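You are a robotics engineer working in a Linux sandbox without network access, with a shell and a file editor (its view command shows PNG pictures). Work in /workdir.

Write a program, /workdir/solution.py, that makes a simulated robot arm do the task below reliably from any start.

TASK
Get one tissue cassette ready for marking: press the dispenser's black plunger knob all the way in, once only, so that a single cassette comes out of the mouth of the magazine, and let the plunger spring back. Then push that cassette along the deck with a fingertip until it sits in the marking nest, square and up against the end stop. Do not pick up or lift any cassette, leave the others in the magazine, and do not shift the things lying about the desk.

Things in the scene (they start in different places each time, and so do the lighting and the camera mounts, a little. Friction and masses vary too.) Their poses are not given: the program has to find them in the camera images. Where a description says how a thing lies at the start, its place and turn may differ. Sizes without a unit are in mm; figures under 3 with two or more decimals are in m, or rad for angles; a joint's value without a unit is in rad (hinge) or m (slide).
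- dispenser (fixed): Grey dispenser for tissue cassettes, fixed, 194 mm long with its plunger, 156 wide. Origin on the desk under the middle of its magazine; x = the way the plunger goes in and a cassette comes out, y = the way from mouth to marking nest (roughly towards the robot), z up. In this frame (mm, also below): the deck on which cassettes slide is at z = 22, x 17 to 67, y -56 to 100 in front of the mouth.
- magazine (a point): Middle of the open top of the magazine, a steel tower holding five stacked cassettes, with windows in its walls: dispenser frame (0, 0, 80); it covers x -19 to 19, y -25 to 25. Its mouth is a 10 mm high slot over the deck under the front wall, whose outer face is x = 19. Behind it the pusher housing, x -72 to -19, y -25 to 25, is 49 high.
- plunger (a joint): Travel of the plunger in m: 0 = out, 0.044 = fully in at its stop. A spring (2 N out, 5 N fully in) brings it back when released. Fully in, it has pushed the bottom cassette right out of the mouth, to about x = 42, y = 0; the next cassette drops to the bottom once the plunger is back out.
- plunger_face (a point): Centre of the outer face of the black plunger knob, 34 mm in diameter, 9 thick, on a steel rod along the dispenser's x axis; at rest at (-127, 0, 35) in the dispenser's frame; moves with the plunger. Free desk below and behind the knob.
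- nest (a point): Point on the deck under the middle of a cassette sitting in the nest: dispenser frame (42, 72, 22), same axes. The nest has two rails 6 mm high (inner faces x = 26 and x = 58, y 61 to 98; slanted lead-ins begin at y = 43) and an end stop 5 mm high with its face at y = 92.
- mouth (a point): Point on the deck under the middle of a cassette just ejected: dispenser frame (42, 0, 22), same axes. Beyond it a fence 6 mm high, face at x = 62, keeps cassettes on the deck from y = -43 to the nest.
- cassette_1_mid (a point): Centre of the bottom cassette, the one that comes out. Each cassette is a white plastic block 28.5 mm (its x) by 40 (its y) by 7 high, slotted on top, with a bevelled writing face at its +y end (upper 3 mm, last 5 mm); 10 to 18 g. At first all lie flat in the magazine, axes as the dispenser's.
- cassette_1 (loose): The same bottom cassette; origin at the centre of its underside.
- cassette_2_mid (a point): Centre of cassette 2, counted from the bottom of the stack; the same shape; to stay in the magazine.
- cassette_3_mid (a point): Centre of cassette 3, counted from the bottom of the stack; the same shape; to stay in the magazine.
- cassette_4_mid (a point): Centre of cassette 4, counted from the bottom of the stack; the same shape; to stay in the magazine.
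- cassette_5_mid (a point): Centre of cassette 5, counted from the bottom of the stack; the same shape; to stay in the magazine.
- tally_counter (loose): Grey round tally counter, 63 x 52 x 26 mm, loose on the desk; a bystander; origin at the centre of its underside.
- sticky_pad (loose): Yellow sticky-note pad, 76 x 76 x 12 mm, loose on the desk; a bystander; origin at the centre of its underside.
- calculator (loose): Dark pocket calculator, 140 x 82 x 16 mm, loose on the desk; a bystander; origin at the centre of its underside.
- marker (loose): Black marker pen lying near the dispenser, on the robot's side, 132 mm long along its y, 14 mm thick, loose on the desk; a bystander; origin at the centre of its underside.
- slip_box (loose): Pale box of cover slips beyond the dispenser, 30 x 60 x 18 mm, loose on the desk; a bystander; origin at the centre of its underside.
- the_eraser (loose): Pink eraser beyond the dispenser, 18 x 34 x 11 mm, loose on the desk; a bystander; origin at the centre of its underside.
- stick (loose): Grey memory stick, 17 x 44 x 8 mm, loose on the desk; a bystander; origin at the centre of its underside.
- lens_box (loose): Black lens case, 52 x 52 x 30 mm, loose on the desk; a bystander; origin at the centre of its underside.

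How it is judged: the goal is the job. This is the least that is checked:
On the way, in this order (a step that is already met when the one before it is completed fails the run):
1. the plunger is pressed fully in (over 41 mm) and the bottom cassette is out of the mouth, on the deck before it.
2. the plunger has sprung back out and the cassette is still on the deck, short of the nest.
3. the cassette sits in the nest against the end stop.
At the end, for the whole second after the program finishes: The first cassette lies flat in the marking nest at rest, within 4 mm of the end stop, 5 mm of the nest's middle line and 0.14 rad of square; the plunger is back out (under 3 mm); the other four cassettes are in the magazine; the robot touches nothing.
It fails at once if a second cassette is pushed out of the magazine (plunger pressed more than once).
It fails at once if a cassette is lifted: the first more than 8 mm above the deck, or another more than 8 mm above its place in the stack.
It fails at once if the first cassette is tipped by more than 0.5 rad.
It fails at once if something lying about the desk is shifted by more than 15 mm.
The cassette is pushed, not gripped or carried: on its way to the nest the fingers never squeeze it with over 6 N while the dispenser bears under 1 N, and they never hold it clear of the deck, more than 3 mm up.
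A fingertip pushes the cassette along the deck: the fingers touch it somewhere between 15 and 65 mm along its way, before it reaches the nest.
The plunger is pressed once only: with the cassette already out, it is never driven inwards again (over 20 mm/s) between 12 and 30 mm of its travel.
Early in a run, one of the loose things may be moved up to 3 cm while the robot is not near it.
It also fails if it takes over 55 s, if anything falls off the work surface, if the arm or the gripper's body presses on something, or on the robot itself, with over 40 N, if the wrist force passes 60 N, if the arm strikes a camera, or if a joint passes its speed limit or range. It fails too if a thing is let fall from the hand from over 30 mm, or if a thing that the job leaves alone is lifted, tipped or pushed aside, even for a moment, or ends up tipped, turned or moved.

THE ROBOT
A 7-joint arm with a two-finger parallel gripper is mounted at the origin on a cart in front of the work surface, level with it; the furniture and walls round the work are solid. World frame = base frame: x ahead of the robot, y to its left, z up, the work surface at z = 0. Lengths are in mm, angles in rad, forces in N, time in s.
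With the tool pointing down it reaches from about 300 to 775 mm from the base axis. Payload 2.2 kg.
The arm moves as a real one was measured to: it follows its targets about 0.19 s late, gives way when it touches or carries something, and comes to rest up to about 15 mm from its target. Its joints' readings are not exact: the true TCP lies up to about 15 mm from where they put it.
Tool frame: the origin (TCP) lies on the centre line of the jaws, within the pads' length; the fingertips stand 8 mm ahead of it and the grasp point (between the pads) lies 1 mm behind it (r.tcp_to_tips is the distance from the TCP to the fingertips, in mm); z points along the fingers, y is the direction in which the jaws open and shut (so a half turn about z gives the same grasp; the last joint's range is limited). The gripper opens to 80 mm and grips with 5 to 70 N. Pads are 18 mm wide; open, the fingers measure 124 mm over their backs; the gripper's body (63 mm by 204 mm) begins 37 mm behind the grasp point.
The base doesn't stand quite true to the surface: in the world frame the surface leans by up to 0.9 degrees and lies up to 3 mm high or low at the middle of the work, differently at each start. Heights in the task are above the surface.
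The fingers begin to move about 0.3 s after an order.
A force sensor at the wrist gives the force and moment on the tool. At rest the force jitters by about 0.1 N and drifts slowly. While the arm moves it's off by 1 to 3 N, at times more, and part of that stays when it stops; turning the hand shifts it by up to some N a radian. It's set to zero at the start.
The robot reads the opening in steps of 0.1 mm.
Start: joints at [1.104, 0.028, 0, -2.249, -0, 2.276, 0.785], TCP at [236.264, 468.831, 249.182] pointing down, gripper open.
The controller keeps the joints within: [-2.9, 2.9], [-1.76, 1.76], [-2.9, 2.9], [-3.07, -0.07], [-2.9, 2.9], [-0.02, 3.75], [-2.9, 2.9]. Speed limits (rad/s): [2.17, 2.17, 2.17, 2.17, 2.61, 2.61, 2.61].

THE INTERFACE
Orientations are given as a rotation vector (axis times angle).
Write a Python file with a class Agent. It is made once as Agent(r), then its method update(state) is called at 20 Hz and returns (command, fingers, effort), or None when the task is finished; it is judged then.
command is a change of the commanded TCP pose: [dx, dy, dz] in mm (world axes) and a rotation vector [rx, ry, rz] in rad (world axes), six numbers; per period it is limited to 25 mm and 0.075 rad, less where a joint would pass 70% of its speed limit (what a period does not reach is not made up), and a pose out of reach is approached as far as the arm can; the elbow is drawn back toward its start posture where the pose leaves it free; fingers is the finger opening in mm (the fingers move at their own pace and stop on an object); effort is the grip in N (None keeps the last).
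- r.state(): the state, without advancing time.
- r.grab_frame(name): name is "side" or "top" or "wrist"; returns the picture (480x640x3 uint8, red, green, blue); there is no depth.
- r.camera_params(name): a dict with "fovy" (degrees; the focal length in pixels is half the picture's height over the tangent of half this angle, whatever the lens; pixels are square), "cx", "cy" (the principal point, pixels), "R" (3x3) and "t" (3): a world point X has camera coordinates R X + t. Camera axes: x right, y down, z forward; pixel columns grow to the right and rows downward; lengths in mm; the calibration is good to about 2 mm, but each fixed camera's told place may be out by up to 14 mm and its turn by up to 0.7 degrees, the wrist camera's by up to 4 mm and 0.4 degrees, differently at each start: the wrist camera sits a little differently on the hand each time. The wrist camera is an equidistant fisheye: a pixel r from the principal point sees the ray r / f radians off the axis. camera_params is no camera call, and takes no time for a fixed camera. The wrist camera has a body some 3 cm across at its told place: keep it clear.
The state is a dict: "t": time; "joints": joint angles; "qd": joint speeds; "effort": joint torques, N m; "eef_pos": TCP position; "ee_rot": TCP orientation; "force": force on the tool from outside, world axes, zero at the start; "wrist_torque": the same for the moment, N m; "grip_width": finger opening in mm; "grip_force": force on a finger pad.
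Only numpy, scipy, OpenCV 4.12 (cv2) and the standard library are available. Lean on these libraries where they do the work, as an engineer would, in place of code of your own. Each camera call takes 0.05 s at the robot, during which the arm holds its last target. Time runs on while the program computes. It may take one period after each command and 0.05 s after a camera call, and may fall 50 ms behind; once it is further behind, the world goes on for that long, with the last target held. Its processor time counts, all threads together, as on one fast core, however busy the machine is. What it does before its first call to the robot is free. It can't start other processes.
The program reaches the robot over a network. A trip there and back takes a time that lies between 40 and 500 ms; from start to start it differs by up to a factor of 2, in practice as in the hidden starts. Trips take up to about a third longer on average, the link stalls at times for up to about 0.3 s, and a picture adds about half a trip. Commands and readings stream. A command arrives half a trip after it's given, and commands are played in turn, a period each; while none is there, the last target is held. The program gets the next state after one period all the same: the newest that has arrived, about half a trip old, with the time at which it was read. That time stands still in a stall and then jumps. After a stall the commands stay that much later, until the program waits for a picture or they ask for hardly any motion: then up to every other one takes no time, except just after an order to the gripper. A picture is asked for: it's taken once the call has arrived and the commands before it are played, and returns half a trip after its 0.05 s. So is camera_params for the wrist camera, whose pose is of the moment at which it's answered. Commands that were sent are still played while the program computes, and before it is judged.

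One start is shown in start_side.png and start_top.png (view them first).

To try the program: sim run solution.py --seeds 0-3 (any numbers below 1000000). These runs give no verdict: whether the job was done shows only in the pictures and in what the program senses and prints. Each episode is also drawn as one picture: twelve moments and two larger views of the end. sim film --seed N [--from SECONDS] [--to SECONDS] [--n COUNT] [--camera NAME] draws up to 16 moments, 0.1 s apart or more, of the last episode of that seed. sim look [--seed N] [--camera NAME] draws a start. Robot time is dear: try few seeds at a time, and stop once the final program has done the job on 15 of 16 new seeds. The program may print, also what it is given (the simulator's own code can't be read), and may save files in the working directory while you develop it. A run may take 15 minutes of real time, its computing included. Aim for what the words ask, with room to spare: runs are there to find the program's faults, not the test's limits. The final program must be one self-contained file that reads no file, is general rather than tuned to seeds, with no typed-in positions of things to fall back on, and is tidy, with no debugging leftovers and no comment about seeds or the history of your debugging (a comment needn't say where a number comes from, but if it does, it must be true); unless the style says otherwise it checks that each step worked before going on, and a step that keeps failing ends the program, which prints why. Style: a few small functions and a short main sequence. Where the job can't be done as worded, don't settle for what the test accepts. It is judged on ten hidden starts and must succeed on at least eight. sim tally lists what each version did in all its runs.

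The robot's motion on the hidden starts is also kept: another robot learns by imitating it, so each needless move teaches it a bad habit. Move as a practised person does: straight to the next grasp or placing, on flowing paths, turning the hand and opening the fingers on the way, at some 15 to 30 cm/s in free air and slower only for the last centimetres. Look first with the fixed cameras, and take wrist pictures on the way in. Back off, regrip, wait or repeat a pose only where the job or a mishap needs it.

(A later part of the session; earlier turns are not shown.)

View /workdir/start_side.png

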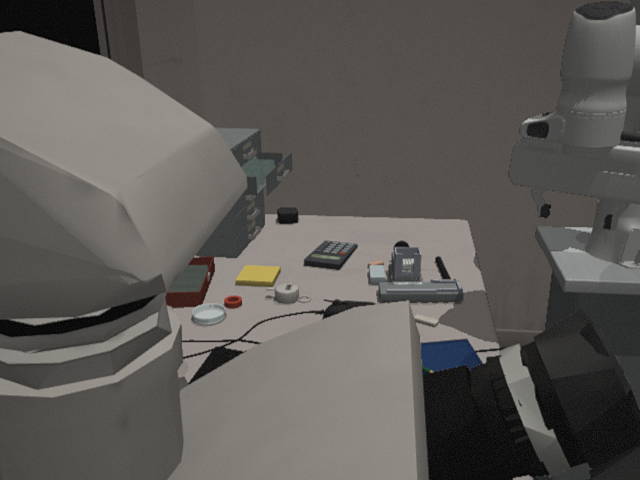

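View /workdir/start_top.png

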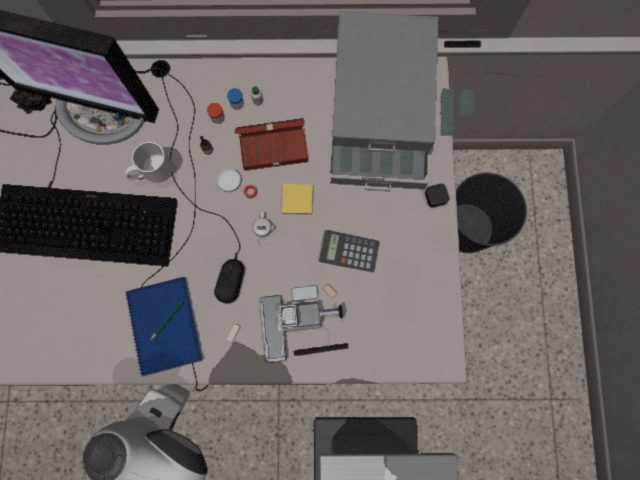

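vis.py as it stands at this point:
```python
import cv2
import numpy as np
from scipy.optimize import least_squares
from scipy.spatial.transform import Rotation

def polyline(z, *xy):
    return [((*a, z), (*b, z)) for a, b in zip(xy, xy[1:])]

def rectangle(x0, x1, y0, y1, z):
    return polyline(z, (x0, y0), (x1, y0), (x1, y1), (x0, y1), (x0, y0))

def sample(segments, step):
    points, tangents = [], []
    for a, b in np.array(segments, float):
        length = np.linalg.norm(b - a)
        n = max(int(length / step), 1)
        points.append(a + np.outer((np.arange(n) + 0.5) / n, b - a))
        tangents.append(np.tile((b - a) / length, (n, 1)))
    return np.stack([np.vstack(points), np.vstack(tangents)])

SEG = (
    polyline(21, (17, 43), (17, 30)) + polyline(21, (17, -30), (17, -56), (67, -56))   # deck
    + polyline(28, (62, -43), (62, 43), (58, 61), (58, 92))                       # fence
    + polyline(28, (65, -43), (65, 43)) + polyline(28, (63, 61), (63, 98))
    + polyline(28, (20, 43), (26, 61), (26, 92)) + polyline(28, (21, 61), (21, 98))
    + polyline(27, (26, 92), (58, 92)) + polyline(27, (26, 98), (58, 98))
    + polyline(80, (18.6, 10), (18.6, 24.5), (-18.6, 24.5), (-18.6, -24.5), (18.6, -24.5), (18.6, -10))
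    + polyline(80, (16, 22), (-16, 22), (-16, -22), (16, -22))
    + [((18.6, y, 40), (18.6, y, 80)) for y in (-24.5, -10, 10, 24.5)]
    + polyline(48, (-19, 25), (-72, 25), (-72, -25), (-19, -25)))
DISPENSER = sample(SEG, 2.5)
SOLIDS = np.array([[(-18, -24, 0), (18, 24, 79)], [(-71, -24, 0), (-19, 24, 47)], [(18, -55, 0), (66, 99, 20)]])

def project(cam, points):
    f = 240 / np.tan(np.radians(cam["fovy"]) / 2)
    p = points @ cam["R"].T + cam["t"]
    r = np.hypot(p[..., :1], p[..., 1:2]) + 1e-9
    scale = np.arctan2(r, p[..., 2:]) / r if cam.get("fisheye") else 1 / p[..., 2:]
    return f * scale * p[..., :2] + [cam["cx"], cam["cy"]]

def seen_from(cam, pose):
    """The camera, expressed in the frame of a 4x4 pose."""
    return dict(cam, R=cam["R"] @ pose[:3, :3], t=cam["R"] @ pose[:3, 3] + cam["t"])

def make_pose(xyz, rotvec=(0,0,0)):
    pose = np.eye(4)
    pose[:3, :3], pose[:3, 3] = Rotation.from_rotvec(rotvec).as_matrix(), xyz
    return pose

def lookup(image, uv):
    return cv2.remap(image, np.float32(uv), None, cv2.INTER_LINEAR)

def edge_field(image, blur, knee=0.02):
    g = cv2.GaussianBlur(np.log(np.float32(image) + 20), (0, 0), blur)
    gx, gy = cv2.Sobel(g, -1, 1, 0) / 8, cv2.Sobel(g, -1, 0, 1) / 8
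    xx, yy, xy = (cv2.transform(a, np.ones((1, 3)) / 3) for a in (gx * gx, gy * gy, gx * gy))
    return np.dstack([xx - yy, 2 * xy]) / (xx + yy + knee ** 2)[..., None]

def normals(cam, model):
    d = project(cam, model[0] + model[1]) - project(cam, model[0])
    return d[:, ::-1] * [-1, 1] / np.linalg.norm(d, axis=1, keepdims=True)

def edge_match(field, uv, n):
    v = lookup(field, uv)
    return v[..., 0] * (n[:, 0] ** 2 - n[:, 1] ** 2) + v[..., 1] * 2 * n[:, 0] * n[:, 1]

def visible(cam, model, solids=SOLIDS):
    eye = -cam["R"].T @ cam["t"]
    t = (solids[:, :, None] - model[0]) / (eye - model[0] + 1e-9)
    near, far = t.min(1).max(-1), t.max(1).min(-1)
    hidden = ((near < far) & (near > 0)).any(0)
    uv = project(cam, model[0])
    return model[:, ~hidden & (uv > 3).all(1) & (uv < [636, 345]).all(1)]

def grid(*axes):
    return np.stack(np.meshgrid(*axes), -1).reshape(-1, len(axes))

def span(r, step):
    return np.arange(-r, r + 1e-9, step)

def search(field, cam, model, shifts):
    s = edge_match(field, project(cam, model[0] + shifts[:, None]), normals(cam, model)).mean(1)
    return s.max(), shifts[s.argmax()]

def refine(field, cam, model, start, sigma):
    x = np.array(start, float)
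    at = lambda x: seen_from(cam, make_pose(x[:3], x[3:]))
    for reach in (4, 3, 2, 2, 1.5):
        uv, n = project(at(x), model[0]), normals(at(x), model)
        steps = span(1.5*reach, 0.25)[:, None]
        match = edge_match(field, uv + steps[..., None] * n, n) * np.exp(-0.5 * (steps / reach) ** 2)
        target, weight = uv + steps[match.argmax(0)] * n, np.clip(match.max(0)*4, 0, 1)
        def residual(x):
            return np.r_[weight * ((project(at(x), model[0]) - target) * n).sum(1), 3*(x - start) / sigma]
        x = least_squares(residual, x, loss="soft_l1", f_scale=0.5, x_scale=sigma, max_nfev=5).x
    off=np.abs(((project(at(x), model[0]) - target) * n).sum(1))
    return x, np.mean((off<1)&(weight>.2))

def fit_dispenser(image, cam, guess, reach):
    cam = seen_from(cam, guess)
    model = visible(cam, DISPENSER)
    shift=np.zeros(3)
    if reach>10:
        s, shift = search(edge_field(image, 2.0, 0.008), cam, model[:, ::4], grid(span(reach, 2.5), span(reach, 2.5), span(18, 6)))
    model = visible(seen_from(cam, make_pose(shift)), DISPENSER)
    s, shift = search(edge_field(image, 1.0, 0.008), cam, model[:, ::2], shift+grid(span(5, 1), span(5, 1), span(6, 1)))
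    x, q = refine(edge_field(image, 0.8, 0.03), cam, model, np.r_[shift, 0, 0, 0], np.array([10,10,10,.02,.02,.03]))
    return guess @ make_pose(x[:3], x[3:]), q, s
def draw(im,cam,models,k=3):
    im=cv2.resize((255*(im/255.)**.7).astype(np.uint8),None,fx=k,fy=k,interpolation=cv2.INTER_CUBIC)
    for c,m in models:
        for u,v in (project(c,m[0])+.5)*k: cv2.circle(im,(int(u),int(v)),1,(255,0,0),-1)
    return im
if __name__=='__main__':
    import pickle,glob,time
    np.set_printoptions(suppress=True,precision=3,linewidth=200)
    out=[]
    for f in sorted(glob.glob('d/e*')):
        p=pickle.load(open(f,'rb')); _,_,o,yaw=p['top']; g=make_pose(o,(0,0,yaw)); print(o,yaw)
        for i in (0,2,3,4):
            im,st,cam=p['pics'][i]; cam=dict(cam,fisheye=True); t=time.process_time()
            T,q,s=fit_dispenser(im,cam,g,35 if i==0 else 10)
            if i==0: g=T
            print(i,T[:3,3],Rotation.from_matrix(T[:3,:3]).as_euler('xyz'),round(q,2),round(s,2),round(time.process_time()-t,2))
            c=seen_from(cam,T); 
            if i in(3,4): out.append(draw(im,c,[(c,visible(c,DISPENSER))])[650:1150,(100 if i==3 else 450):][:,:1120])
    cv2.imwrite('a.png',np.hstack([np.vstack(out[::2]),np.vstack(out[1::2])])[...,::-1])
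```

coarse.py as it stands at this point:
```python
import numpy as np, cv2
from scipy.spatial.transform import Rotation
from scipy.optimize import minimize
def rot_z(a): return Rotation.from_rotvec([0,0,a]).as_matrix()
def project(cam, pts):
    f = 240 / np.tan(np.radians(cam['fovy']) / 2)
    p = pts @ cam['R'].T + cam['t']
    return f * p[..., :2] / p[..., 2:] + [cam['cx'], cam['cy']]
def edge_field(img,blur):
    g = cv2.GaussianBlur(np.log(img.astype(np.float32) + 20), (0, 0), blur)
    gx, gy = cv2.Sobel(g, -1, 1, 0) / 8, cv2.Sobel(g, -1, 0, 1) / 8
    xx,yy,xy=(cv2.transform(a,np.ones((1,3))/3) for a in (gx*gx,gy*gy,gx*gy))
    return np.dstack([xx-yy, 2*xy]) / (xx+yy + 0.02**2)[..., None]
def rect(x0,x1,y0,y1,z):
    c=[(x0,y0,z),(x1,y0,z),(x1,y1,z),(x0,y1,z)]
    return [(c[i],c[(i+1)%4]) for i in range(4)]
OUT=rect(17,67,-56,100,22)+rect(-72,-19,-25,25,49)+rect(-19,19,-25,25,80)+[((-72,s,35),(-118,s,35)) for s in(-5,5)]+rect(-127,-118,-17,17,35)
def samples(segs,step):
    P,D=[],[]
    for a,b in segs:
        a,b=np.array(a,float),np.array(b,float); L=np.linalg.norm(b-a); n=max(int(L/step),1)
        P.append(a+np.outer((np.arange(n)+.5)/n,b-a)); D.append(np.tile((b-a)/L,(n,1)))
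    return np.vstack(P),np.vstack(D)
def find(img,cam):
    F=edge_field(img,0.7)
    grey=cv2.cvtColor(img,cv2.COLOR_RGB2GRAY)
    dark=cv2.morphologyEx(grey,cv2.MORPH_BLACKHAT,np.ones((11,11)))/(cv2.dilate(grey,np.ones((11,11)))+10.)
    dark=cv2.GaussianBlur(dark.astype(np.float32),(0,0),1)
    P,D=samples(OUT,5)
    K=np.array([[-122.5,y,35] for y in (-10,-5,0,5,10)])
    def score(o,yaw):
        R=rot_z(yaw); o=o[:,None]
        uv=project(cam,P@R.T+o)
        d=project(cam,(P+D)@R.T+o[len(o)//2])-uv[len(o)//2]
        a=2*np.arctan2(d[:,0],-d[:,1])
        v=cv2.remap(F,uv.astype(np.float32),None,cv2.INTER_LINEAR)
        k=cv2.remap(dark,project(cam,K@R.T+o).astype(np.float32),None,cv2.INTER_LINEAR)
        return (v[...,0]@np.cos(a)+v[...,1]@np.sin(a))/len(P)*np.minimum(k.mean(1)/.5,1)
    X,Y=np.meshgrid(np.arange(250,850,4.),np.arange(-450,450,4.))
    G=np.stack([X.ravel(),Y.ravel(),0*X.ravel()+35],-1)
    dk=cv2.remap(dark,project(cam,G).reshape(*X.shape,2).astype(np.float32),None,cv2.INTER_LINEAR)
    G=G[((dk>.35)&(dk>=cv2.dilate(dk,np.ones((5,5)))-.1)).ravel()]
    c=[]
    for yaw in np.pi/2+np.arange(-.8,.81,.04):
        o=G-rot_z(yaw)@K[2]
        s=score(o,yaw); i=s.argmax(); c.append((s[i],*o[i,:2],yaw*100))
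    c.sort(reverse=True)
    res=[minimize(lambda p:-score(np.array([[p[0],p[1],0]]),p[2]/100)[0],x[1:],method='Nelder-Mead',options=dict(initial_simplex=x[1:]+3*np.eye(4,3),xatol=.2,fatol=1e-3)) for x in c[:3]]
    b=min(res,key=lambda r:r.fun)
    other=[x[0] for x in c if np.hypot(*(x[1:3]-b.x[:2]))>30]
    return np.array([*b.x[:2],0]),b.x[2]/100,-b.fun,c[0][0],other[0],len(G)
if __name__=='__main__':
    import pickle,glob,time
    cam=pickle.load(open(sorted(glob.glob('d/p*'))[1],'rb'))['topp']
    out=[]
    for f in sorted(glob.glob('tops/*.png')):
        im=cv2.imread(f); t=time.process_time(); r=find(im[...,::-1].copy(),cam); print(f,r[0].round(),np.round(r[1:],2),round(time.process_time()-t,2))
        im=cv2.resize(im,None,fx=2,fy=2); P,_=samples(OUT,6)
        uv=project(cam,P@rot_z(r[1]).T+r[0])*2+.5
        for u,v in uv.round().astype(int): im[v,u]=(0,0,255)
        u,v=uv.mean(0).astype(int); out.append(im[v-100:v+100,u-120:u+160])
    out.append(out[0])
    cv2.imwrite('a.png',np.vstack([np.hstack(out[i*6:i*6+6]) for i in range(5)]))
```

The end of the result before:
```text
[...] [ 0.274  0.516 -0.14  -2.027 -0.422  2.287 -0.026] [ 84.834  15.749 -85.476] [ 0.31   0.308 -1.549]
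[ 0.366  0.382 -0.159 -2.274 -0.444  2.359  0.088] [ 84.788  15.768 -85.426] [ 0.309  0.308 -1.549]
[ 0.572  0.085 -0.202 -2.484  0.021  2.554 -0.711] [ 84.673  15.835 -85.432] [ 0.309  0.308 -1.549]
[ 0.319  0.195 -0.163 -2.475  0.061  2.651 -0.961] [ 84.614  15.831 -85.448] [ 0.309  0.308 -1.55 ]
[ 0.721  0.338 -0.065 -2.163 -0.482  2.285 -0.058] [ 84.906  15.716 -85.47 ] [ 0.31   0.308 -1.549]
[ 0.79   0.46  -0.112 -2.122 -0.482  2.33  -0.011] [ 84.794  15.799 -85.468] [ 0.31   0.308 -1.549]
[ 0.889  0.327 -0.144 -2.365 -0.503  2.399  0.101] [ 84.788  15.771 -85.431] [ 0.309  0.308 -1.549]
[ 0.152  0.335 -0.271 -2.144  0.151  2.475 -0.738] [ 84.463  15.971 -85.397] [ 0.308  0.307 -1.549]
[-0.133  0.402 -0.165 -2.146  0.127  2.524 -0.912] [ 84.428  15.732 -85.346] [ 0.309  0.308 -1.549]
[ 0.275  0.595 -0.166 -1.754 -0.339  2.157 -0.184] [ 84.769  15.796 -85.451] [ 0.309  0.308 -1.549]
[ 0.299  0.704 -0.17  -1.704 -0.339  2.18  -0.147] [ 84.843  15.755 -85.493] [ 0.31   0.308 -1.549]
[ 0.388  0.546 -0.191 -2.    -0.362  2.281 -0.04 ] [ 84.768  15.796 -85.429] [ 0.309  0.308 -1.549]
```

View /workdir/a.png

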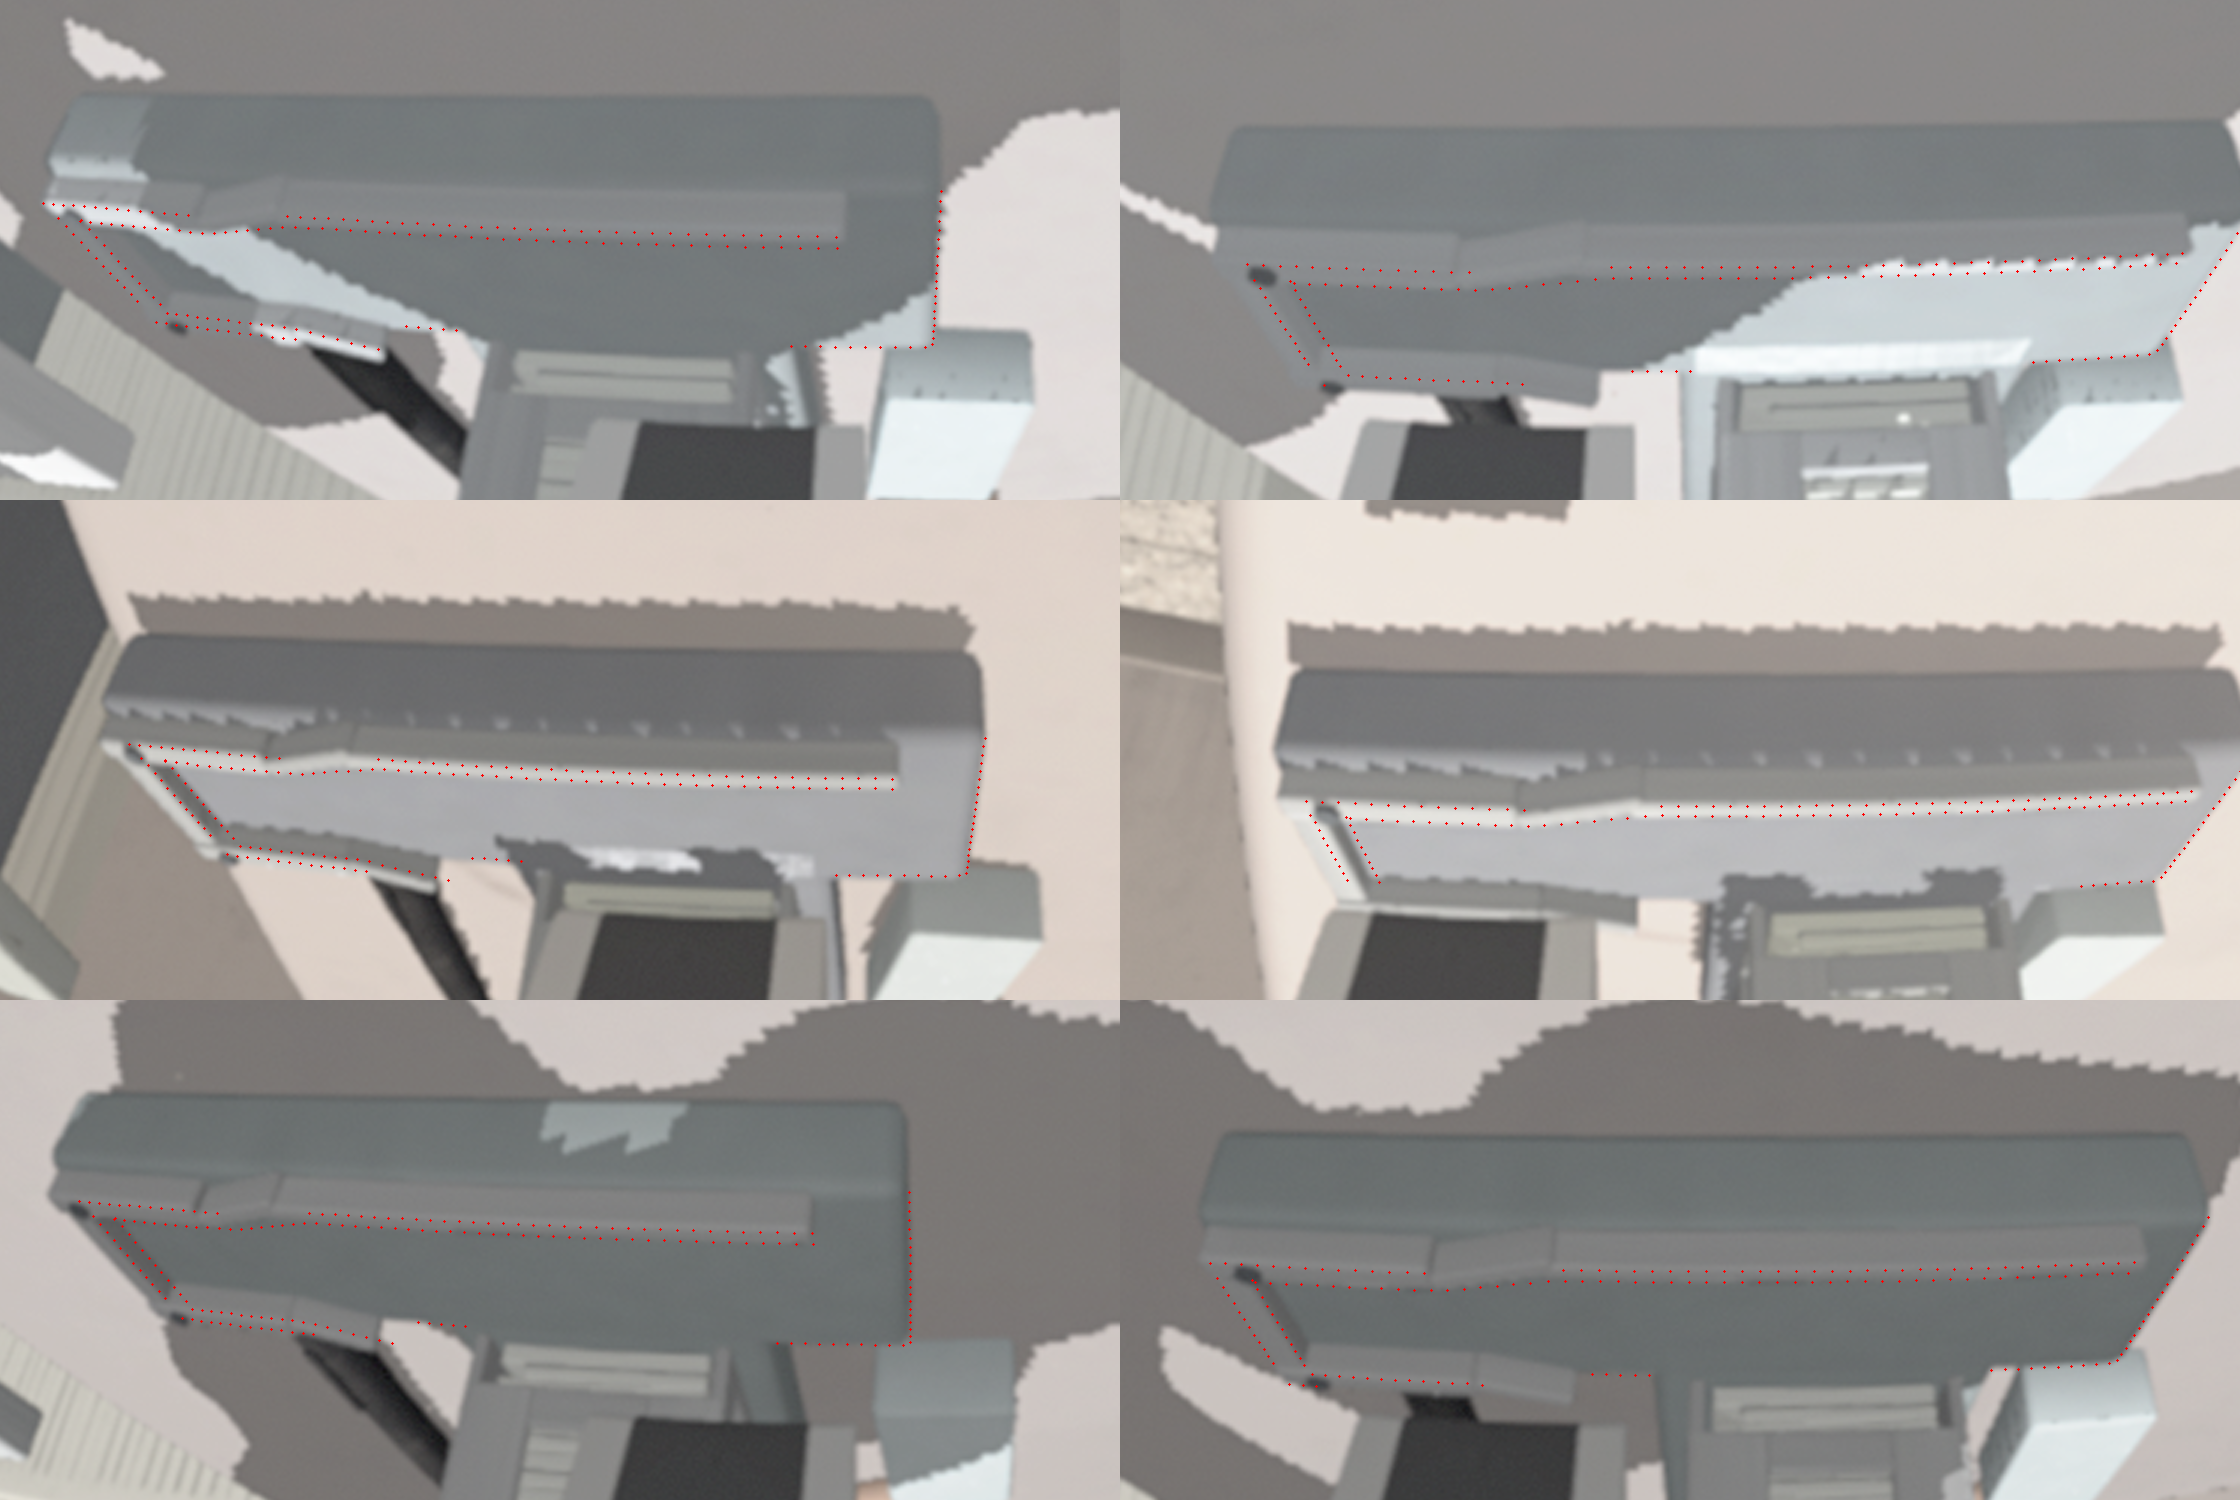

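```bash
cd /workdir; python3 - <<'E'
s=open('vis.py').read()
s=s.replace("import least_squares","import differential_evolution")
s=s.replace("    + polyline(80, (16, 22)","""    + polyline(22, (62, -43), (62, 43)) + polyline(22, (65, -43), (65, 43))
    + polyline(22, (20, 43), (26, 61), (26, 92), (58, 92), (58, 61)) + polyline(22, (63, 61), (63, 98))
    + polyline(80, (16, 22)""")
s=s.replace("[(18, -55, 0), (66, 99, 20)]]","[(18, -55, 0), (66, 99, 20)],[(62.1,-43,21),(64.9,43,27.9)],[(58.1,61,21),(62.9,98,27.9)],[(21.1,61,21),(25.9,98,27.9)]]")
s=s.replace("(xx + yy + knee ** 2)","(cv2.dilate(xx + yy, np.ones((3,3))) + knee ** 2)")
a=s.index("def refine"); b=s.index("def draw")
s=s[:a]+'''def refine(field, cam, model, bounds, seed=0):
    centre = model[0].mean(0)
    n = normals(cam, model)
    def cost(x):
        turned = (model[0] - centre) @ Rotation.from_rotvec(x[3:].T).as_matrix().transpose(0, 2, 1)
        return 0.01*((x.T/bounds)**2).sum(1)-edge_match(field, project(cam, turned + centre + x[:3].T[:, None]), n).mean(1)
    best = differential_evolution(cost, [(-b, b) for b in bounds], strategy=STRAT, popsize=POP, maxiter=IT, tol=0.002, recombination=0.9, mutation=(0.4,0.8),polish=False, vectorized=True, updating="deferred", seed=seed)
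    return make_pose(centre + best.x[:3], best.x[3:]) @ make_pose(-centre), -best.fun
STRAT='randtobest1bin';POP=20;IT=40
def fit_dispenser(image, cam, guess, reach,seed=0):
    s=0
    if reach>10:
        c=seen_from(cam, guess)
        s, shift = search(edge_field(image, 2.0, 0.008), c, visible(c, DISPENSER)[:, ::4], grid(span(reach, 2.5), span(reach, 2.5), span(18, 6)))
        guess=guess@make_pose(shift)
    c=seen_from(cam, guess)
    d, q = refine(edge_field(image, 1.2, 0.006), c, visible(c, DISPENSER)[:,::2], np.array([6,6,8,.035,.035,.05]),seed)
    return guess @ d, q, s
'''+s[b:]
s=s.replace("            if i==0: g=T","            sp=np.array([fit_dispenser(im,cam,g@make_pose(np.random.randn(3)*1.5,np.random.randn(3)*.005),35 if i==0 else 10,k)[0]@[42,0,22,1] for k in range(6)])[:,:3]; print('   spread',np.ptp(sp,axis=0)); t=time.process_time();fit_dispenser(im,cam,g,35 if i==0 else 10)\n            if i==0: g=T").replace("print(i,T[:3,3]","print(i,(T@[42,0,22,1])[:3]")
open('vis.py','w').write(s)
E
python3 vis.py
```

```text
[500.623 -36.106   0.   ] 1.2725391777588253
   spread [0.079 2.047 3.503]
0 [512.796  -2.52   32.795] [-0.017 -0.017  1.301] 0.58 0.37 0.16
   spread [0.288 0.445 0.628]
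2 [514.535  -0.72   31.875] [0.008 0.001 1.3  ] 0.62 0 0.07
   spread [0.3   0.31  0.227]
3 [514.784   0.816  33.121] [-0.009  0.003  1.315] 0.57 0 0.06
   spread [0.523 0.877 0.527]
4 [515.104   3.06   31.65 ] [-0.004 -0.004  1.314] 0.61 0 0.06
[432.237 214.06    0.   ] 1.8568951680851733
   spread [0.047 0.078 0.152]
0 [435.077 237.221  33.115] [-0.01  -0.01   1.861] 0.64 0.46 0.18
   spread [0.494 1.95  1.659]
2 [435.455 239.764  31.734] [0.011 0.006 1.854] 0.65 0 0.07
   spread [1.852 0.987 0.2  ]
3 [435.395 240.079  32.137] [ 0.004 -0.001  1.857] 0.64 0 0.07
   spread [1.118 0.934 0.27 ]
4 [434.678 242.535  31.725] [0.017 0.022 1.834] 0.68 0 0.08
[581.769 -25.184   0.   ] 1.311600537878968
   spread [2.296 2.497 5.119]
0 [587.586   6.112  27.415] [-0.028 -0.027  1.346] 0.58 0.38 0.23
   spread [0.397 0.433 0.542]
2 [589.513   7.632  28.604] [-0.012  0.007  1.338] 0.53 0 0.08
   spread [0.239 0.985 0.609]
3 [586.963   6.654  27.758] [-0.019 -0.013  1.344] 0.6 0 0.06
   spread [0.199 0.211 0.12 ]
4 [587.826  10.562  28.421] [-0.029 -0.019  1.369] 0.63 0 0.06
```

```bash
cd /workdir; python3 - <<'E'
from vis import *
import pickle,glob
out=[]
for f in sorted(glob.glob('d/e*'))[:2]:
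    p=pickle.load(open(f,'rb')); _,_,o,yaw=p['top']; im,st,cam=p['pics'][0]; cam=dict(cam,fisheye=True)
    T,q,s=fit_dispenser(im,cam,make_pose(o,(0,0,yaw)),35)
    G=grid(span(30,.1),span(30,.1),[57.]).reshape(601,601,3)
    r=lookup(im,project(seen_from(cam,T),G)); r[::50,::5]=(255,0,0); r[::5,::50]=(255,0,0); out.append(r)
im,st,cam=p['pics'][1]; cam=dict(cam,fisheye=True)
G=grid([9.],span(30,.1),span(30,.1)).reshape(601,601,3)
r=lookup(im,project(seen_from(cam,make_pose(st['eef_pos'],st['ee_rot'])),G)); r[::50,::5]=(255,0,0); r[::5,::50]=(255,0,0); out.append(r)
cv2.imwrite('a.png',np.hstack(out)[...,::-1])
E
```

View /workdir/a.png

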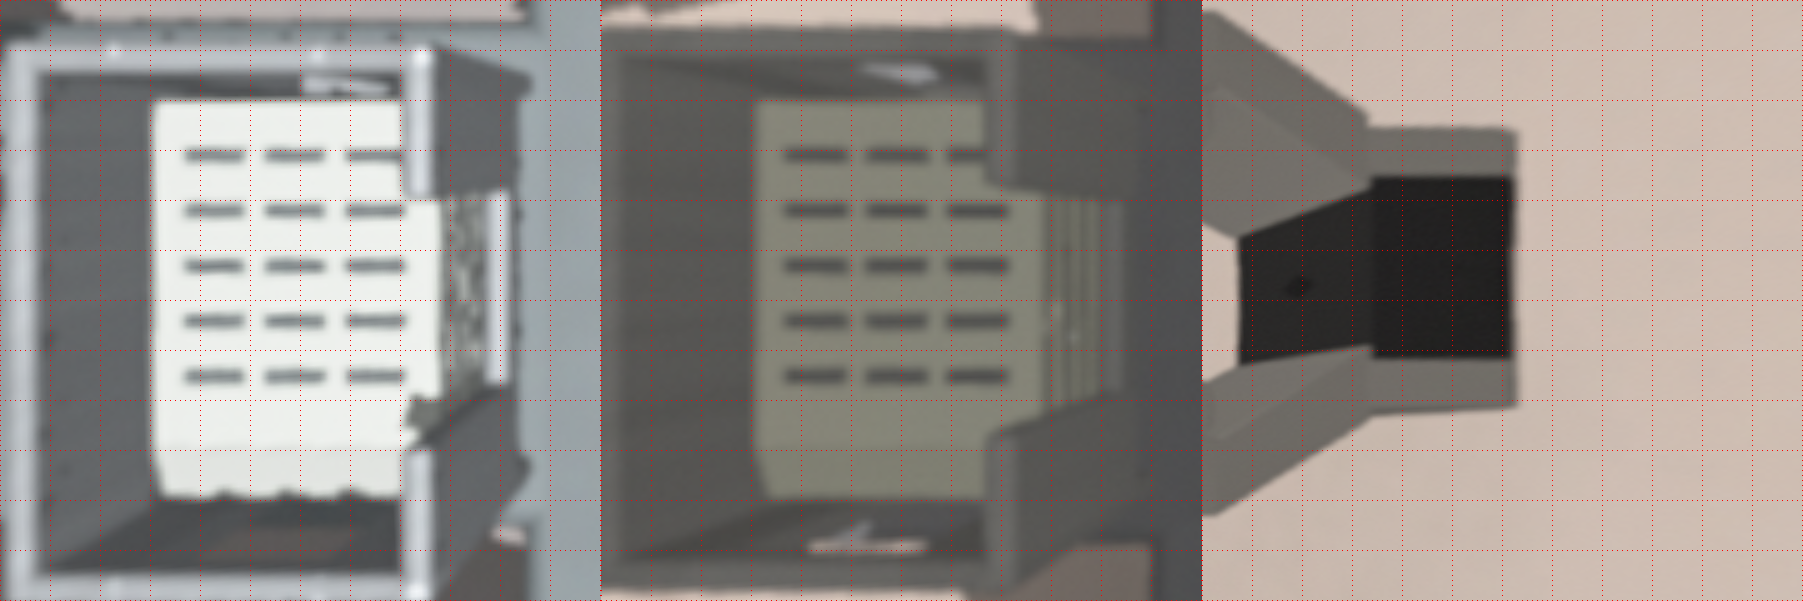

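```bash
cd /workdir; cat > solution.py <<'E'
"""Eject one tissue cassette from the dispenser and push it into the marking nest.

The dispenser is found by matching its edges, roughly in the top camera and then
closely in the wrist camera. The shut fingers press the plunger and push the
cassette; the plunger's stop, the deck and the end stop are felt by force.
Lengths are in mm and, unless said otherwise, in the dispenser's frame.
"""
import cv2
import numpy as np
from scipy.interpolate import BSpline
from scipy.optimize import differential_evolution
from scipy.spatial.transform import Rotation, Slerp

DT = 0.05
ACCELERATION = 600.0
X, Y, Z = np.eye(3)

DECK_Z, KNOB_X, KNOB_Z, STROKE = 22.0, -127.0, 35.0, 44.0
MOUTH, NEST = np.array([42.0, 0.0, DECK_Z]), np.array([42.0, 72.0, DECK_Z])
HALF_CASSETTE = 20.0                      # along its y
HALF_TIP_X, HALF_TIP_Y = 9.0, 14.0        # the shut fingertips
LEAN = 0.4                                # keeps the gripper's body off the magazine
TIP_ON_DECK = DECK_Z + HALF_TIP_X * np.sin(LEAN)
FINGER_ROW = 345                          # the hand hides the wrist picture below this row


class Failure(Exception):
    """A step of the job did not work."""


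def require(condition, reason):
    if not condition:
        raise Failure(reason)


# ---------------------------------------------------------------- geometry

def make_pose(xyz, rotvec=(0, 0, 0)):
    pose = np.eye(4)
    pose[:3, :3], pose[:3, 3] = Rotation.from_rotvec(rotvec).as_matrix(), xyz
    return pose


def grid(*axes):
    return np.stack(np.meshgrid(*axes), -1).reshape(-1, len(axes))


def span(reach, step):
    return np.arange(-reach, reach + 1e-9, step)


def polyline(z, *xy):
    return [((*a, z), (*b, z)) for a, b in zip(xy, xy[1:])]


def rectangle(x0, x1, y0, y1, z):
    return polyline(z, (x0, y0), (x1, y0), (x1, y1), (x0, y1), (x0, y0))


def edge_model(segments, step):
    """Points along the segments and the tangents there, shape (2, n, 3)."""
    points, tangents = [], []
    for a, b in np.array(segments, float):
        length = np.linalg.norm(b - a)
        n = max(int(length / step), 1)
        points.append(a + np.outer((np.arange(n) + 0.5) / n, b - a))
        tangents.append(np.tile((b - a) / length, (n, 1)))
    return np.stack([np.vstack(points), np.vstack(tangents)])


OUTLINE = edge_model(
    rectangle(17, 67, -56, 100, 22) + rectangle(-19, 19, -25, 25, 80)          # deck, magazine
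    + rectangle(-72, -19, -25, 25, 49) + rectangle(-127, -118, -17, 17, 35)    # housing, knob
    + polyline(35, (-72, 5), (-118, 5)) + polyline(35, (-72, -5), (-118, -5)), 5)

DISPENSER = edge_model(
    polyline(21, (17, 43), (17, 30)) + polyline(21, (17, -30), (17, -56), (67, -56))   # deck
    + [edge for z in (22, 28) for edge in                                              # fence, rails
       polyline(z, (62, -43), (62, 43), (58, 61), (58, 92)) + polyline(z, (65, -43), (65, 43))
       + polyline(z, (20, 43), (26, 61), (26, 92)) + polyline(z, (63, 61), (63, 98))]
    + polyline(28, (21, 61), (21, 98))
    + [((26, y, z), (58, y, z)) for y, z in ((92, 22), (92, 27), (98, 27))]            # end stop
    + polyline(80, (18.6, 10), (18.6, 24.5), (-18.6, 24.5), (-18.6, -24.5), (18.6, -24.5), (18.6, -10))
    + polyline(80, (16, 22), (-16, 22), (-16, -22), (16, -22))                         # magazine
    + [((18.6, y, 40), (18.6, y, 80)) for y in (-24.5, -10, 10, 24.5)]
    + polyline(48, (-19, 25), (-72, 25), (-72, -25), (-19, -25)), 4)                   # housing

# Boxes, slightly undersize, that can hide the dispenser's own edges.
SOLIDS = np.array([
    [(-18, -24, 0), (18, 24, 79)], [(-71, -24, 0), (-19, 24, 47)], [(18, -55, 0), (66, 99, 20)],
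    [(62.1, -43, 21), (64.9, 43, 27.9)], [(58.1, 61, 21), (62.9, 98, 27.9)],
    [(21.1, 61, 21), (25.9, 98, 27.9)]])

# Points in the slots on a cassette's top, in its own frame.
SLOTS = grid([-9.5, -6.5, -1.5, 1.5, 6.5, 9.5], np.arange(-14.5, 8, 5.5), [7.0])


# ---------------------------------------------------------------- vision

def seen_from(cam, pose):
    """The camera expressed in the frame `pose`."""
    return dict(cam, R=cam["R"] @ pose[:3, :3], t=cam["R"] @ pose[:3, 3] + cam["t"])


def project(cam, points):
    focal = 240 / np.tan(np.radians(cam["fovy"]) / 2)
    p = points @ cam["R"].T + cam["t"]
    r = np.hypot(p[..., :1], p[..., 1:2]) + 1e-9
    scale = np.arctan2(r, p[..., 2:]) / r if cam.get("fisheye") else 1 / p[..., 2:]
    return focal * scale * p[..., :2] + [cam["cx"], cam["cy"]]


def lookup(image, cam, points):
    """The image's values at an (m, n, 3) array of points."""
    return cv2.remap(image, np.float32(project(cam, points)), None, cv2.INTER_LINEAR)


def log_grey(image):
    return np.log(np.float32(cv2.cvtColor(image, cv2.COLOR_RGB2GRAY)) + 20)


def edge_field(image, blur, faint):
    """Edge direction as a doubled angle; edges stronger than `faint` count alike, in sun or shade."""
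    smooth = cv2.GaussianBlur(np.log(np.float32(image) + 20), (0, 0), blur)
    gx, gy = cv2.Sobel(smooth, -1, 1, 0) / 8, cv2.Sobel(smooth, -1, 0, 1) / 8
    xx, yy, xy = (cv2.transform(a, np.ones((1, 3)) / 3) for a in (gx * gx, gy * gy, gx * gy))
    strength = cv2.dilate(xx + yy, np.ones((3, 3))) + faint ** 2
    return np.dstack([xx - yy, 2 * xy]) / strength[..., None]


def edge_score(field, cam, model, placings):
    """How well each of the (m, n, 3) placings of the model lies on the picture's edges, up to 1."""
    along = project(cam, model[0] + model[1]) - project(cam, model[0])
    angle = 2 * np.arctan2(along[:, 0], -along[:, 1])
    found = lookup(field, cam, placings)
    return (found[..., 0] @ np.cos(angle) + found[..., 1] @ np.sin(angle)) / len(angle)


def visible_edges(cam):
    points, eye = DISPENSER[0], -cam["R"].T @ cam["t"]
    t = (SOLIDS[:, :, None] - points) / (eye - points + 1e-9)
    near, far = t.min(1).max(-1), t.max(1).min(-1)
    hidden = ((near < far) & (near > 0)).any(0)
    uv = project(cam, points)
    return DISPENSER[:, ~hidden & (uv > 3).all(1) & (uv < [636, FINGER_ROW]).all(1)]


def find_dispenser(image, cam):
    """Rough world pose and score from the top picture: try each small dark patch as the knob."""
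    grey, window = cv2.cvtColor(image, cv2.COLOR_RGB2GRAY), np.ones((11, 11))
    dark = cv2.morphologyEx(grey, cv2.MORPH_BLACKHAT, window) / (cv2.dilate(grey, window) + 10.0)
    spots = grid(np.arange(300, 800, 3.0), np.arange(-450, 450, 3.0), [KNOB_Z]).reshape(300, -1, 3)
    dark = lookup(cv2.GaussianBlur(np.float32(dark), (0, 0), 1), cam, spots)
    knobs = spots[(dark > 0.35) & (dark > cv2.dilate(dark, np.ones((5, 5))) - 0.08)]
    require(len(knobs), "no plunger knob in the top picture")
    field, results = edge_field(image, 0.9, 0.015), []
    for yaw in np.pi / 2 + span(0.75, 0.03):
        turn = Rotation.from_rotvec(yaw * Z)
        model = OUTLINE @ turn.as_matrix().T
        origins = knobs - turn.apply([KNOB_X + 4.5, 0, KNOB_Z])
        placings = model[0] + origins[:, None]
        model[0] += origins.mean(0)
        scores = edge_score(field, cam, model, placings)
        results.append((make_pose(origins[scores.argmax()], yaw * Z), scores.max()))
    return max(results, key=lambda result: result[1])


def centre_dispenser(image, cam, guess):
    """Shift a rough pose, a few cm out, onto the dispenser in a wrist picture."""
    cam = seen_from(cam, guess)
    model = visible_edges(cam)[:, ::3]
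    shifts = grid(span(40, 2.5), span(40, 2.5), span(18, 6))
    scores = edge_score(edge_field(image, 2.0, 0.008), cam, model, model[0] + shifts[:, None])
    return guess @ make_pose(shifts[scores.argmax()])


def fit_dispenser(image, cam, guess):
    """Full pose and score from a wrist picture, given a guess a few mm out."""
    cam = seen_from(cam, guess)
    model, field = visible_edges(cam), edge_field(image, 1.2, 0.006)
    centre, reach = model[0].mean(0), np.array([7, 7, 9, 0.035, 0.035, 0.06])

    def cost(x):
        turns = Rotation.from_rotvec(-x[3:].T).as_matrix()
        placings = (model[0] - centre) @ turns + centre + x[:3].T[:, None]
        return 0.01 * ((x.T / reach) ** 2).sum(1) - edge_score(field, cam, model, placings)

    best = differential_evolution(
        cost, np.c_[-reach, reach], strategy="randtobest1bin", popsize=25, maxiter=40, tol=0.002,
        mutation=(0.4, 0.8), recombination=0.9, polish=False, vectorized=True, updating="deferred", seed=0)
    return guess @ make_pose(centre + best.x[:3], best.x[3:]) @ make_pose(-centre), -best.fun


def find_cassette(image, cam):
    """Place, turn and score of the cassette on the deck: dark slots with white beside them."""
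    cam_grey = cv2.GaussianBlur(log_grey(image), (0, 0), 0.6)

    def best_of(places, yaws):
        results = []
        for yaw in yaws:
            turn = Rotation.from_rotvec(yaw * Z)
            slot, before, behind = (lookup(cam_grey, cam, turn.apply(SLOTS + dy * Y) + places[:, None])
                                    for dy in (0, 2.5, -2.5))
            scores = np.tanh((np.minimum(before, behind) - slot) / 0.1).mean(1)
            results.append((places[scores.argmax()], yaw, scores.max()))
        return max(results, key=lambda result: result[2])

    place, yaw, _ = best_of(MOUTH + grid(span(8, 2), np.arange(-14, 78, 0.75), [0]), span(0.3, 0.1))
    return best_of(place + grid(span(3, 0.5), span(1, 0.25), [0]), yaw + span(0.06, 0.02))


def plunger_travel(image, cam):
    """Travel at which the knob best covers a dark patch of the picture."""
    angles = np.linspace(-0.2, np.pi + 0.2, 15)
    rim = np.c_[0 * angles, np.cos(angles), np.sin(angles)]
    travels = np.arange(-4, STROKE, 1.0)
    centres = (np.outer(KNOB_X + 2 + travels, X) + KNOB_Z * Z)[:, None]
    inside, outside = (lookup(log_grey(image), cam, centres + radius * rim) for radius in (14, 20))
    return travels[np.tanh((outside - inside) / 0.5).mean(1).argmax()]


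# ---------------------------------------------------------------- motion

class Arm:
    """Moves the fingertips in the dispenser's frame; its generators yield one command a period."""

    def __init__(self, robot, state):
        self.robot, self.state, self.frame = robot, state, np.eye(4)
        self.position, self.rotation = state["eef_pos"], Rotation.from_rotvec(state["ee_rot"])
        self.wrist_cam = seen_from(dict(robot.camera_params("wrist"), fisheye=True), self.hand_pose())

    def hand_pose(self):
        return make_pose(self.state["eef_pos"], self.state["ee_rot"])

    def local(self, position, rotation):
        tip = position + rotation.apply(self.robot.tcp_to_tips * Z)
        return (tip - self.frame[:3, 3]) @ self.frame[:3, :3]

    @property
    def tip(self):
        return self.local(self.state["eef_pos"], Rotation.from_rotvec(self.state["ee_rot"]))

    @property
    def target(self):
        return self.local(self.position, self.rotation)

    @property
    def force(self):
        return self.state["force"] @ self.frame[:3, :3]

    def command(self, tip, rotation):
        position = (self.frame @ [*tip, 1])[:3] - rotation.apply(self.robot.tcp_to_tips * Z)
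        change = np.r_[position - self.position, (rotation * self.rotation.inv()).as_rotvec()]
        self.position, self.rotation = position, rotation
        return change

    def step(self, velocity):
        return self.command(self.target + DT * np.asarray(velocity), self.rotation)

    def glide(self, points, lean, speed, end_speed=0.0, turn_between=(0, 1)):
        """Follow a curve that rounds the corners at `points`, turning the hand on the way."""
        points = np.vstack([self.target, points])
        degree = min(2, len(points) - 1)
        knots = np.r_[[0] * degree, np.linspace(0, 1, len(points) - degree + 1), [1] * degree]
        curve = BSpline(knots, points, degree)(np.linspace(0, 1, 400))
        way = np.r_[0, np.linalg.norm(np.diff(curve, axis=0), axis=1).cumsum()]
        pace = np.sqrt(np.minimum(2 * ACCELERATION * way, end_speed ** 2 + 2 * ACCELERATION * (way[-1] - way)))
        pace = np.minimum(pace, speed)
        times = np.r_[0, (2 * np.diff(way) / (pace[1:] + pace[:-1])).cumsum()]
        goal = Rotation.from_matrix(self.frame[:3, :3]) * Rotation.from_euler("xy", [np.pi, lean])
        turn = Slerp([0, 1], Rotation.concatenate([self.rotation, goal]))
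        for t in np.linspace(0, times[-1], int(times[-1] / DT) + 2)[1:]:
            share = np.interp(t / times[-1], turn_between, [0, 1])
            yield self.command([np.interp(t, times, c) for c in curve.T], turn(np.sin(share * np.pi / 2) ** 2))

    def look(self):
        """Let the arm come to rest; return the wrist picture and its camera in the world."""
        for i in range(30):
            yield np.zeros(6)
            if i > 3 and np.abs(self.state["qd"]).max() < 0.03:
                break
        image = self.robot.grab_frame("wrist")
        self.state = self.robot.state()
        return image, seen_from(self.wrist_cam, np.linalg.inv(self.hand_pose()))


# ---------------------------------------------------------------- the job

def locate_from_top(arm):
    for _ in range(3):
        arm.frame, score = find_dispenser(arm.robot.grab_frame("top"), arm.robot.camera_params("top"))
        print("top", score)
        if score > 0.2:
            return
    raise Failure("the dispenser is not in the top picture")


def survey(arm, rough=False):
    """Refit the dispenser in a wrist picture; return the picture and its camera in the new frame."""
    for _ in range(3):
        image, cam = yield from arm.look()
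        frame, score = fit_dispenser(image, cam, centre_dispenser(image, cam, arm.frame) if rough else arm.frame)
        print("fit", round(score, 2), (np.linalg.inv(arm.frame) @ frame @ [*MOUTH, 1])[:3] - MOUTH)
        if score > 0.35:
            arm.frame = frame
            return image, seen_from(cam, frame)
    raise Failure("the dispenser is not clear in the wrist picture")


def press_plunger(arm):
    """Come down behind the knob and drive it in until its stop is felt."""
    height, touch = KNOB_Z - 7, KNOB_X - HALF_TIP_X
    unloaded = arm.force
    yield from arm.glide([(touch - 24, 0, 125), (touch - 24, 0, height), (touch - 8, 0, height)], 0, 220, 50)
    while (unloaded - arm.force)[0] < 11 or arm.tip[0] < touch + STROKE - 10:
        require(np.linalg.norm(arm.force - unloaded) < 25, "the plunger is jammed, or the fingers hit something")
        require(arm.tip[0] < touch + STROKE + 10, "the fingers missed the plunger")
        yield arm.step(X * (50 if arm.target[0] < touch + STROKE else 25))
    print("stop", arm.state["t"], arm.tip - [touch + STROKE, 0, height], arm.force - unloaded)


def release_plunger(arm):
    """Let the knob come back against the fingers, cross over the magazine and find the cassette."""
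    clear, (_, y, z) = KNOB_X - HALF_TIP_X - 16, arm.target
    yield from arm.glide([(clear + 16, y, z), (clear, y, z), (clear, y, 75), (-80, -25, 120), (15, -38, 120)],
                         LEAN, 200, turn_between=(0.45, 1))
    image, cam = yield from survey(arm)
    place, yaw, score = find_cassette(image, cam)
    print("cassette", place, yaw, score, "plunger", plunger_travel(image, cam))
    require(score > 0.4, "no cassette came out")
    return place


def touch_deck(arm, spot, unloaded):
    """Lower the fingertip onto the deck at `spot`."""
    while (arm.force - unloaded)[2] < 3:
        require(arm.tip[2] > TIP_ON_DECK - 12, "the deck was not felt")
        yield arm.step([*np.clip(1.5 * (spot - arm.tip)[:2], -10, 10), -22])
    print("deck", arm.state["t"], arm.tip - spot, arm.force - unloaded)
    require(arm.tip[2] < TIP_ON_DECK + 10, "the fingers met something above the deck")


def push_cassette(arm, place):
    """Set the fingertip down behind the cassette and slide it along the deck to the end stop."""
    reach = HALF_CASSETTE + HALF_TIP_Y
    spot = np.array([NEST[0] - 1, place[1] - reach - 9, TIP_ON_DECK])
    seated, unloaded = NEST[1] - reach, arm.force
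    yield from arm.glide([spot + (8, 0, 70), spot + 30 * Z, spot + 8 * Z], LEAN, 150, 22)
    yield from touch_deck(arm, spot, unloaded)
    while (unloaded - arm.force)[1] < 7 or arm.tip[1] < seated - 8:
        load = arm.force - unloaded
        require(np.linalg.norm(load) < 20, "the cassette is jammed short of the nest")
        require(arm.tip[1] < seated + 12, "the fingers missed the cassette")
        yield arm.step([1.5 * (spot - arm.tip)[0], 50 if arm.target[1] < seated else 20, 2 * (load[2] - 2)])
    print("end", arm.state["t"], arm.tip - [spot[0], seated, spot[2]], arm.force - unloaded)
    back = np.array([arm.target[0], seated - 10, TIP_ON_DECK + 4])
    yield from arm.glide([back, back + (8, 0, 85)], LEAN, 180)


def prepare_cassette(arm):
    locate_from_top(arm)
    yield from arm.glide([(-55, 0, 138)], 0, 300)
    yield from survey(arm, rough=True)
    yield from press_plunger(arm)
    place = yield from release_plunger(arm)
    yield from push_cassette(arm, place)
    image, cam = yield from survey(arm)
    print("final", find_cassette(image, cam))


class Agent:
    def __init__(self, robot):
        self.robot, self.arm, self.job = robot, None, None

    def update(self, state):
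        if self.arm is None:
            self.arm = Arm(self.robot, state)
            self.job = prepare_cassette(self.arm)
        self.arm.state = state
        try:
            return next(self.job), 0.0, 20.0
        except StopIteration:
            return None
        except Failure as reason:
            print("Stopped:", reason)
            return None
E
cat > wrap.txt <<'E'

import pickle, os
np.set_printoptions(suppress=True, precision=1)
_A=Agent; _pics=[]; _look=Arm.look
def _l(self):
    im,cam=yield from _look(self); _pics.append((im,cam,self.frame.copy(),self.state)); return im,cam
Arm.look=_l
class Agent(_A):
    log=[]
    def update(s,st):
        c=_A.update(s,st); a=s.arm
        s.log.append((st,a.tip,a.target,a.force,a.frame.copy()))
        if c is None:
            pickle.dump(dict(log=s.log,pics=_pics),open('d/r%05d.pkl'%os.getpid(),'wb')); print('log',os.getpid())
        return c
E
cat > t_top.py <<'E'
from solution import *
import coarse,pickle,glob,time
cam=pickle.load(open(sorted(glob.glob('d/p*'))[1],'rb'))['topp']
for f in sorted(glob.glob('tops/*.png')):
    im=cv2.imread(f)[...,::-1].copy(); t=time.process_time(); T,s=find_dispenser(im,cam); t=time.process_time()-t; r=coarse.find(im,cam)
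    print(f,(T[:3,3]-r[0]).round(1),round(np.arctan2(T[1,0],T[0,0])-r[1],3),round(s,2),round(t,2))
E
python3 t_top.py; cat solution.py wrap.txt > dev.py; sim run dev.py --seeds 0-1
```

```text
tops/0.png [-0.7 -2.4  0. ] -0.019 0.31 0.57
tops/1.png [-2.3 -1.   0. ] -0.026 0.38 0.47
tops/10.png [1.6 0.1 0. ] -0.006 0.31 0.62
tops/11.png [-0.7 -2.2  0. ] 0.013 0.33 0.55
tops/12.png [-2.9  0.3  0. ] -0.032 0.29 0.67
tops/13.png [0.7 1.  0. ] 0.01 0.3 0.46
tops/14.png [ 1.3 -0.9  0. ] -0.011 0.35 0.92
tops/15.png [ 0.7 -1.5  0. ] 0.007 0.38 0.41
tops/16.png [0.1 0.1 0. ] 0.019 0.34 0.48
tops/17.png [-0.3  0.1  0. ] -0.02 0.32 0.46
tops/18.png [ 1.4 -1.1  0. ] -0.013 0.35 0.53
tops/19.png [-0.2 -1.2  0. ] 0.007 0.31 0.58
tops/2.png [ 1.9 -0.9  0. ] 0.001 0.34 0.37
tops/20.png [-0.9  0.8  0. ] 0.014 0.31 0.82
tops/21.png [0.4 0.5 0. ] 0.001 0.33 1.05
tops/22.png [-3.  -1.9  0. ] -0.037 0.32 0.55
tops/23.png [ 2.8 -1.7  0. ] -0.013 0.31 0.41
tops/24.png [-0.1 -1.8  0. ] -0.002 0.35 0.49
tops/25.png [ 0.9 -0.3  0. ] 0.013 0.44 0.28
tops/26.png [0.9 0.8 0. ] -0.001 0.35 0.39
tops/27.png [0.5 3.2 0. ] -0.005 0.31 0.87
tops/28.png [-1.5 -2.2  0. ] -0.01 0.32 0.68
tops/29.png [ 2.  -0.8  0. ] 0.002 0.32 0.48
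tops/3.png [ 0.3 -0.8  0. ] 0.015 0.35 0.49
tops/30.png [0.4 0.2 0. ] 0.005 0.42 0.51
tops/31.png [-1.9 -3.3  0. ] -0.047 0.3 0.82
tops/32.png [-0.1 -2.2  0. ] -0.003 0.34 0.7
tops/33.png [-0.6  1.3  0. ] 0.01 0.36 0.58
tops/4.png [-0.4  5.6  0. ] 0.021 0.34 0.56
seed 0: ran (19.05 s, 0.92 s of it while the program computed)
  peaks (forces smoothed over 0.04 s; joint_speed as a share of its limit): {'wrist_N': 12.29, 'joint_speed': 0.48}
  printed:
    top 0.29757065490647894
    fit 0.54 [-0.8 -1.6 10.2]
    stop 8.4667 [ 0.9  3.6 -4. ] [-11.6   4.4   3.8]
    fit 0.5 [ 2.8 -0.6  0.4]
    cassette [39.5  0.5 22. ] 0.04000000000000008 0.89614445 plunger 8.0
    deck 13.1667 [-1.2 -0.  -3.6] [0.2 2.  5.6]
    end 15.9833 [-0.4  0.2 -3.6] [ 0.5 -7.1  0.2]
    fit 0.51 [ 2.8  0.6 -1.2]
    final (array([40. , 72.5, 22. ]), np.float64(6.938893903907228e-17), np.float32(0.99909043))
    log 1593
seed 1: ran (17.92 s, 0.74 s of it while the program computed)
  peaks (forces smoothed over 0.04 s; joint_speed as a share of its limit): {'wrist_N': 13.62, 'joint_speed': 0.48}
  printed:
    top 0.33274734336945566
    fit 0.64 [-20.4  -8.6  11.3]
    stop 7.7 [-0.3  2.5 -3.7] [-11.4   3.5   2.7]
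    fit 0.61 [ 2.4  0.3 -0. ]
    cassette [41.  -0.2 22. ] 6.938893903907228e-17 0.99798197 plunger 15.0
    deck 12.2833 [-0.9 -0.1 -3.8] [0.5 1.3 3.6]
    end 14.975 [ 0.1 -3.6 -3.1] [ 0.5 -7.5  0.6]
    fit 0.53 [ 3.2  1.3 -0.8]
    final (array([40.5, 71. , 22. ]), np.float64(6.938893903907228e-17), np.float32(0.99865794))
    log 1594
seed 0 drawn, picture: /workdir/pics/film_7_0.png
seed 1 drawn, picture: /workdir/pics/film_7_1.png
2 run
```

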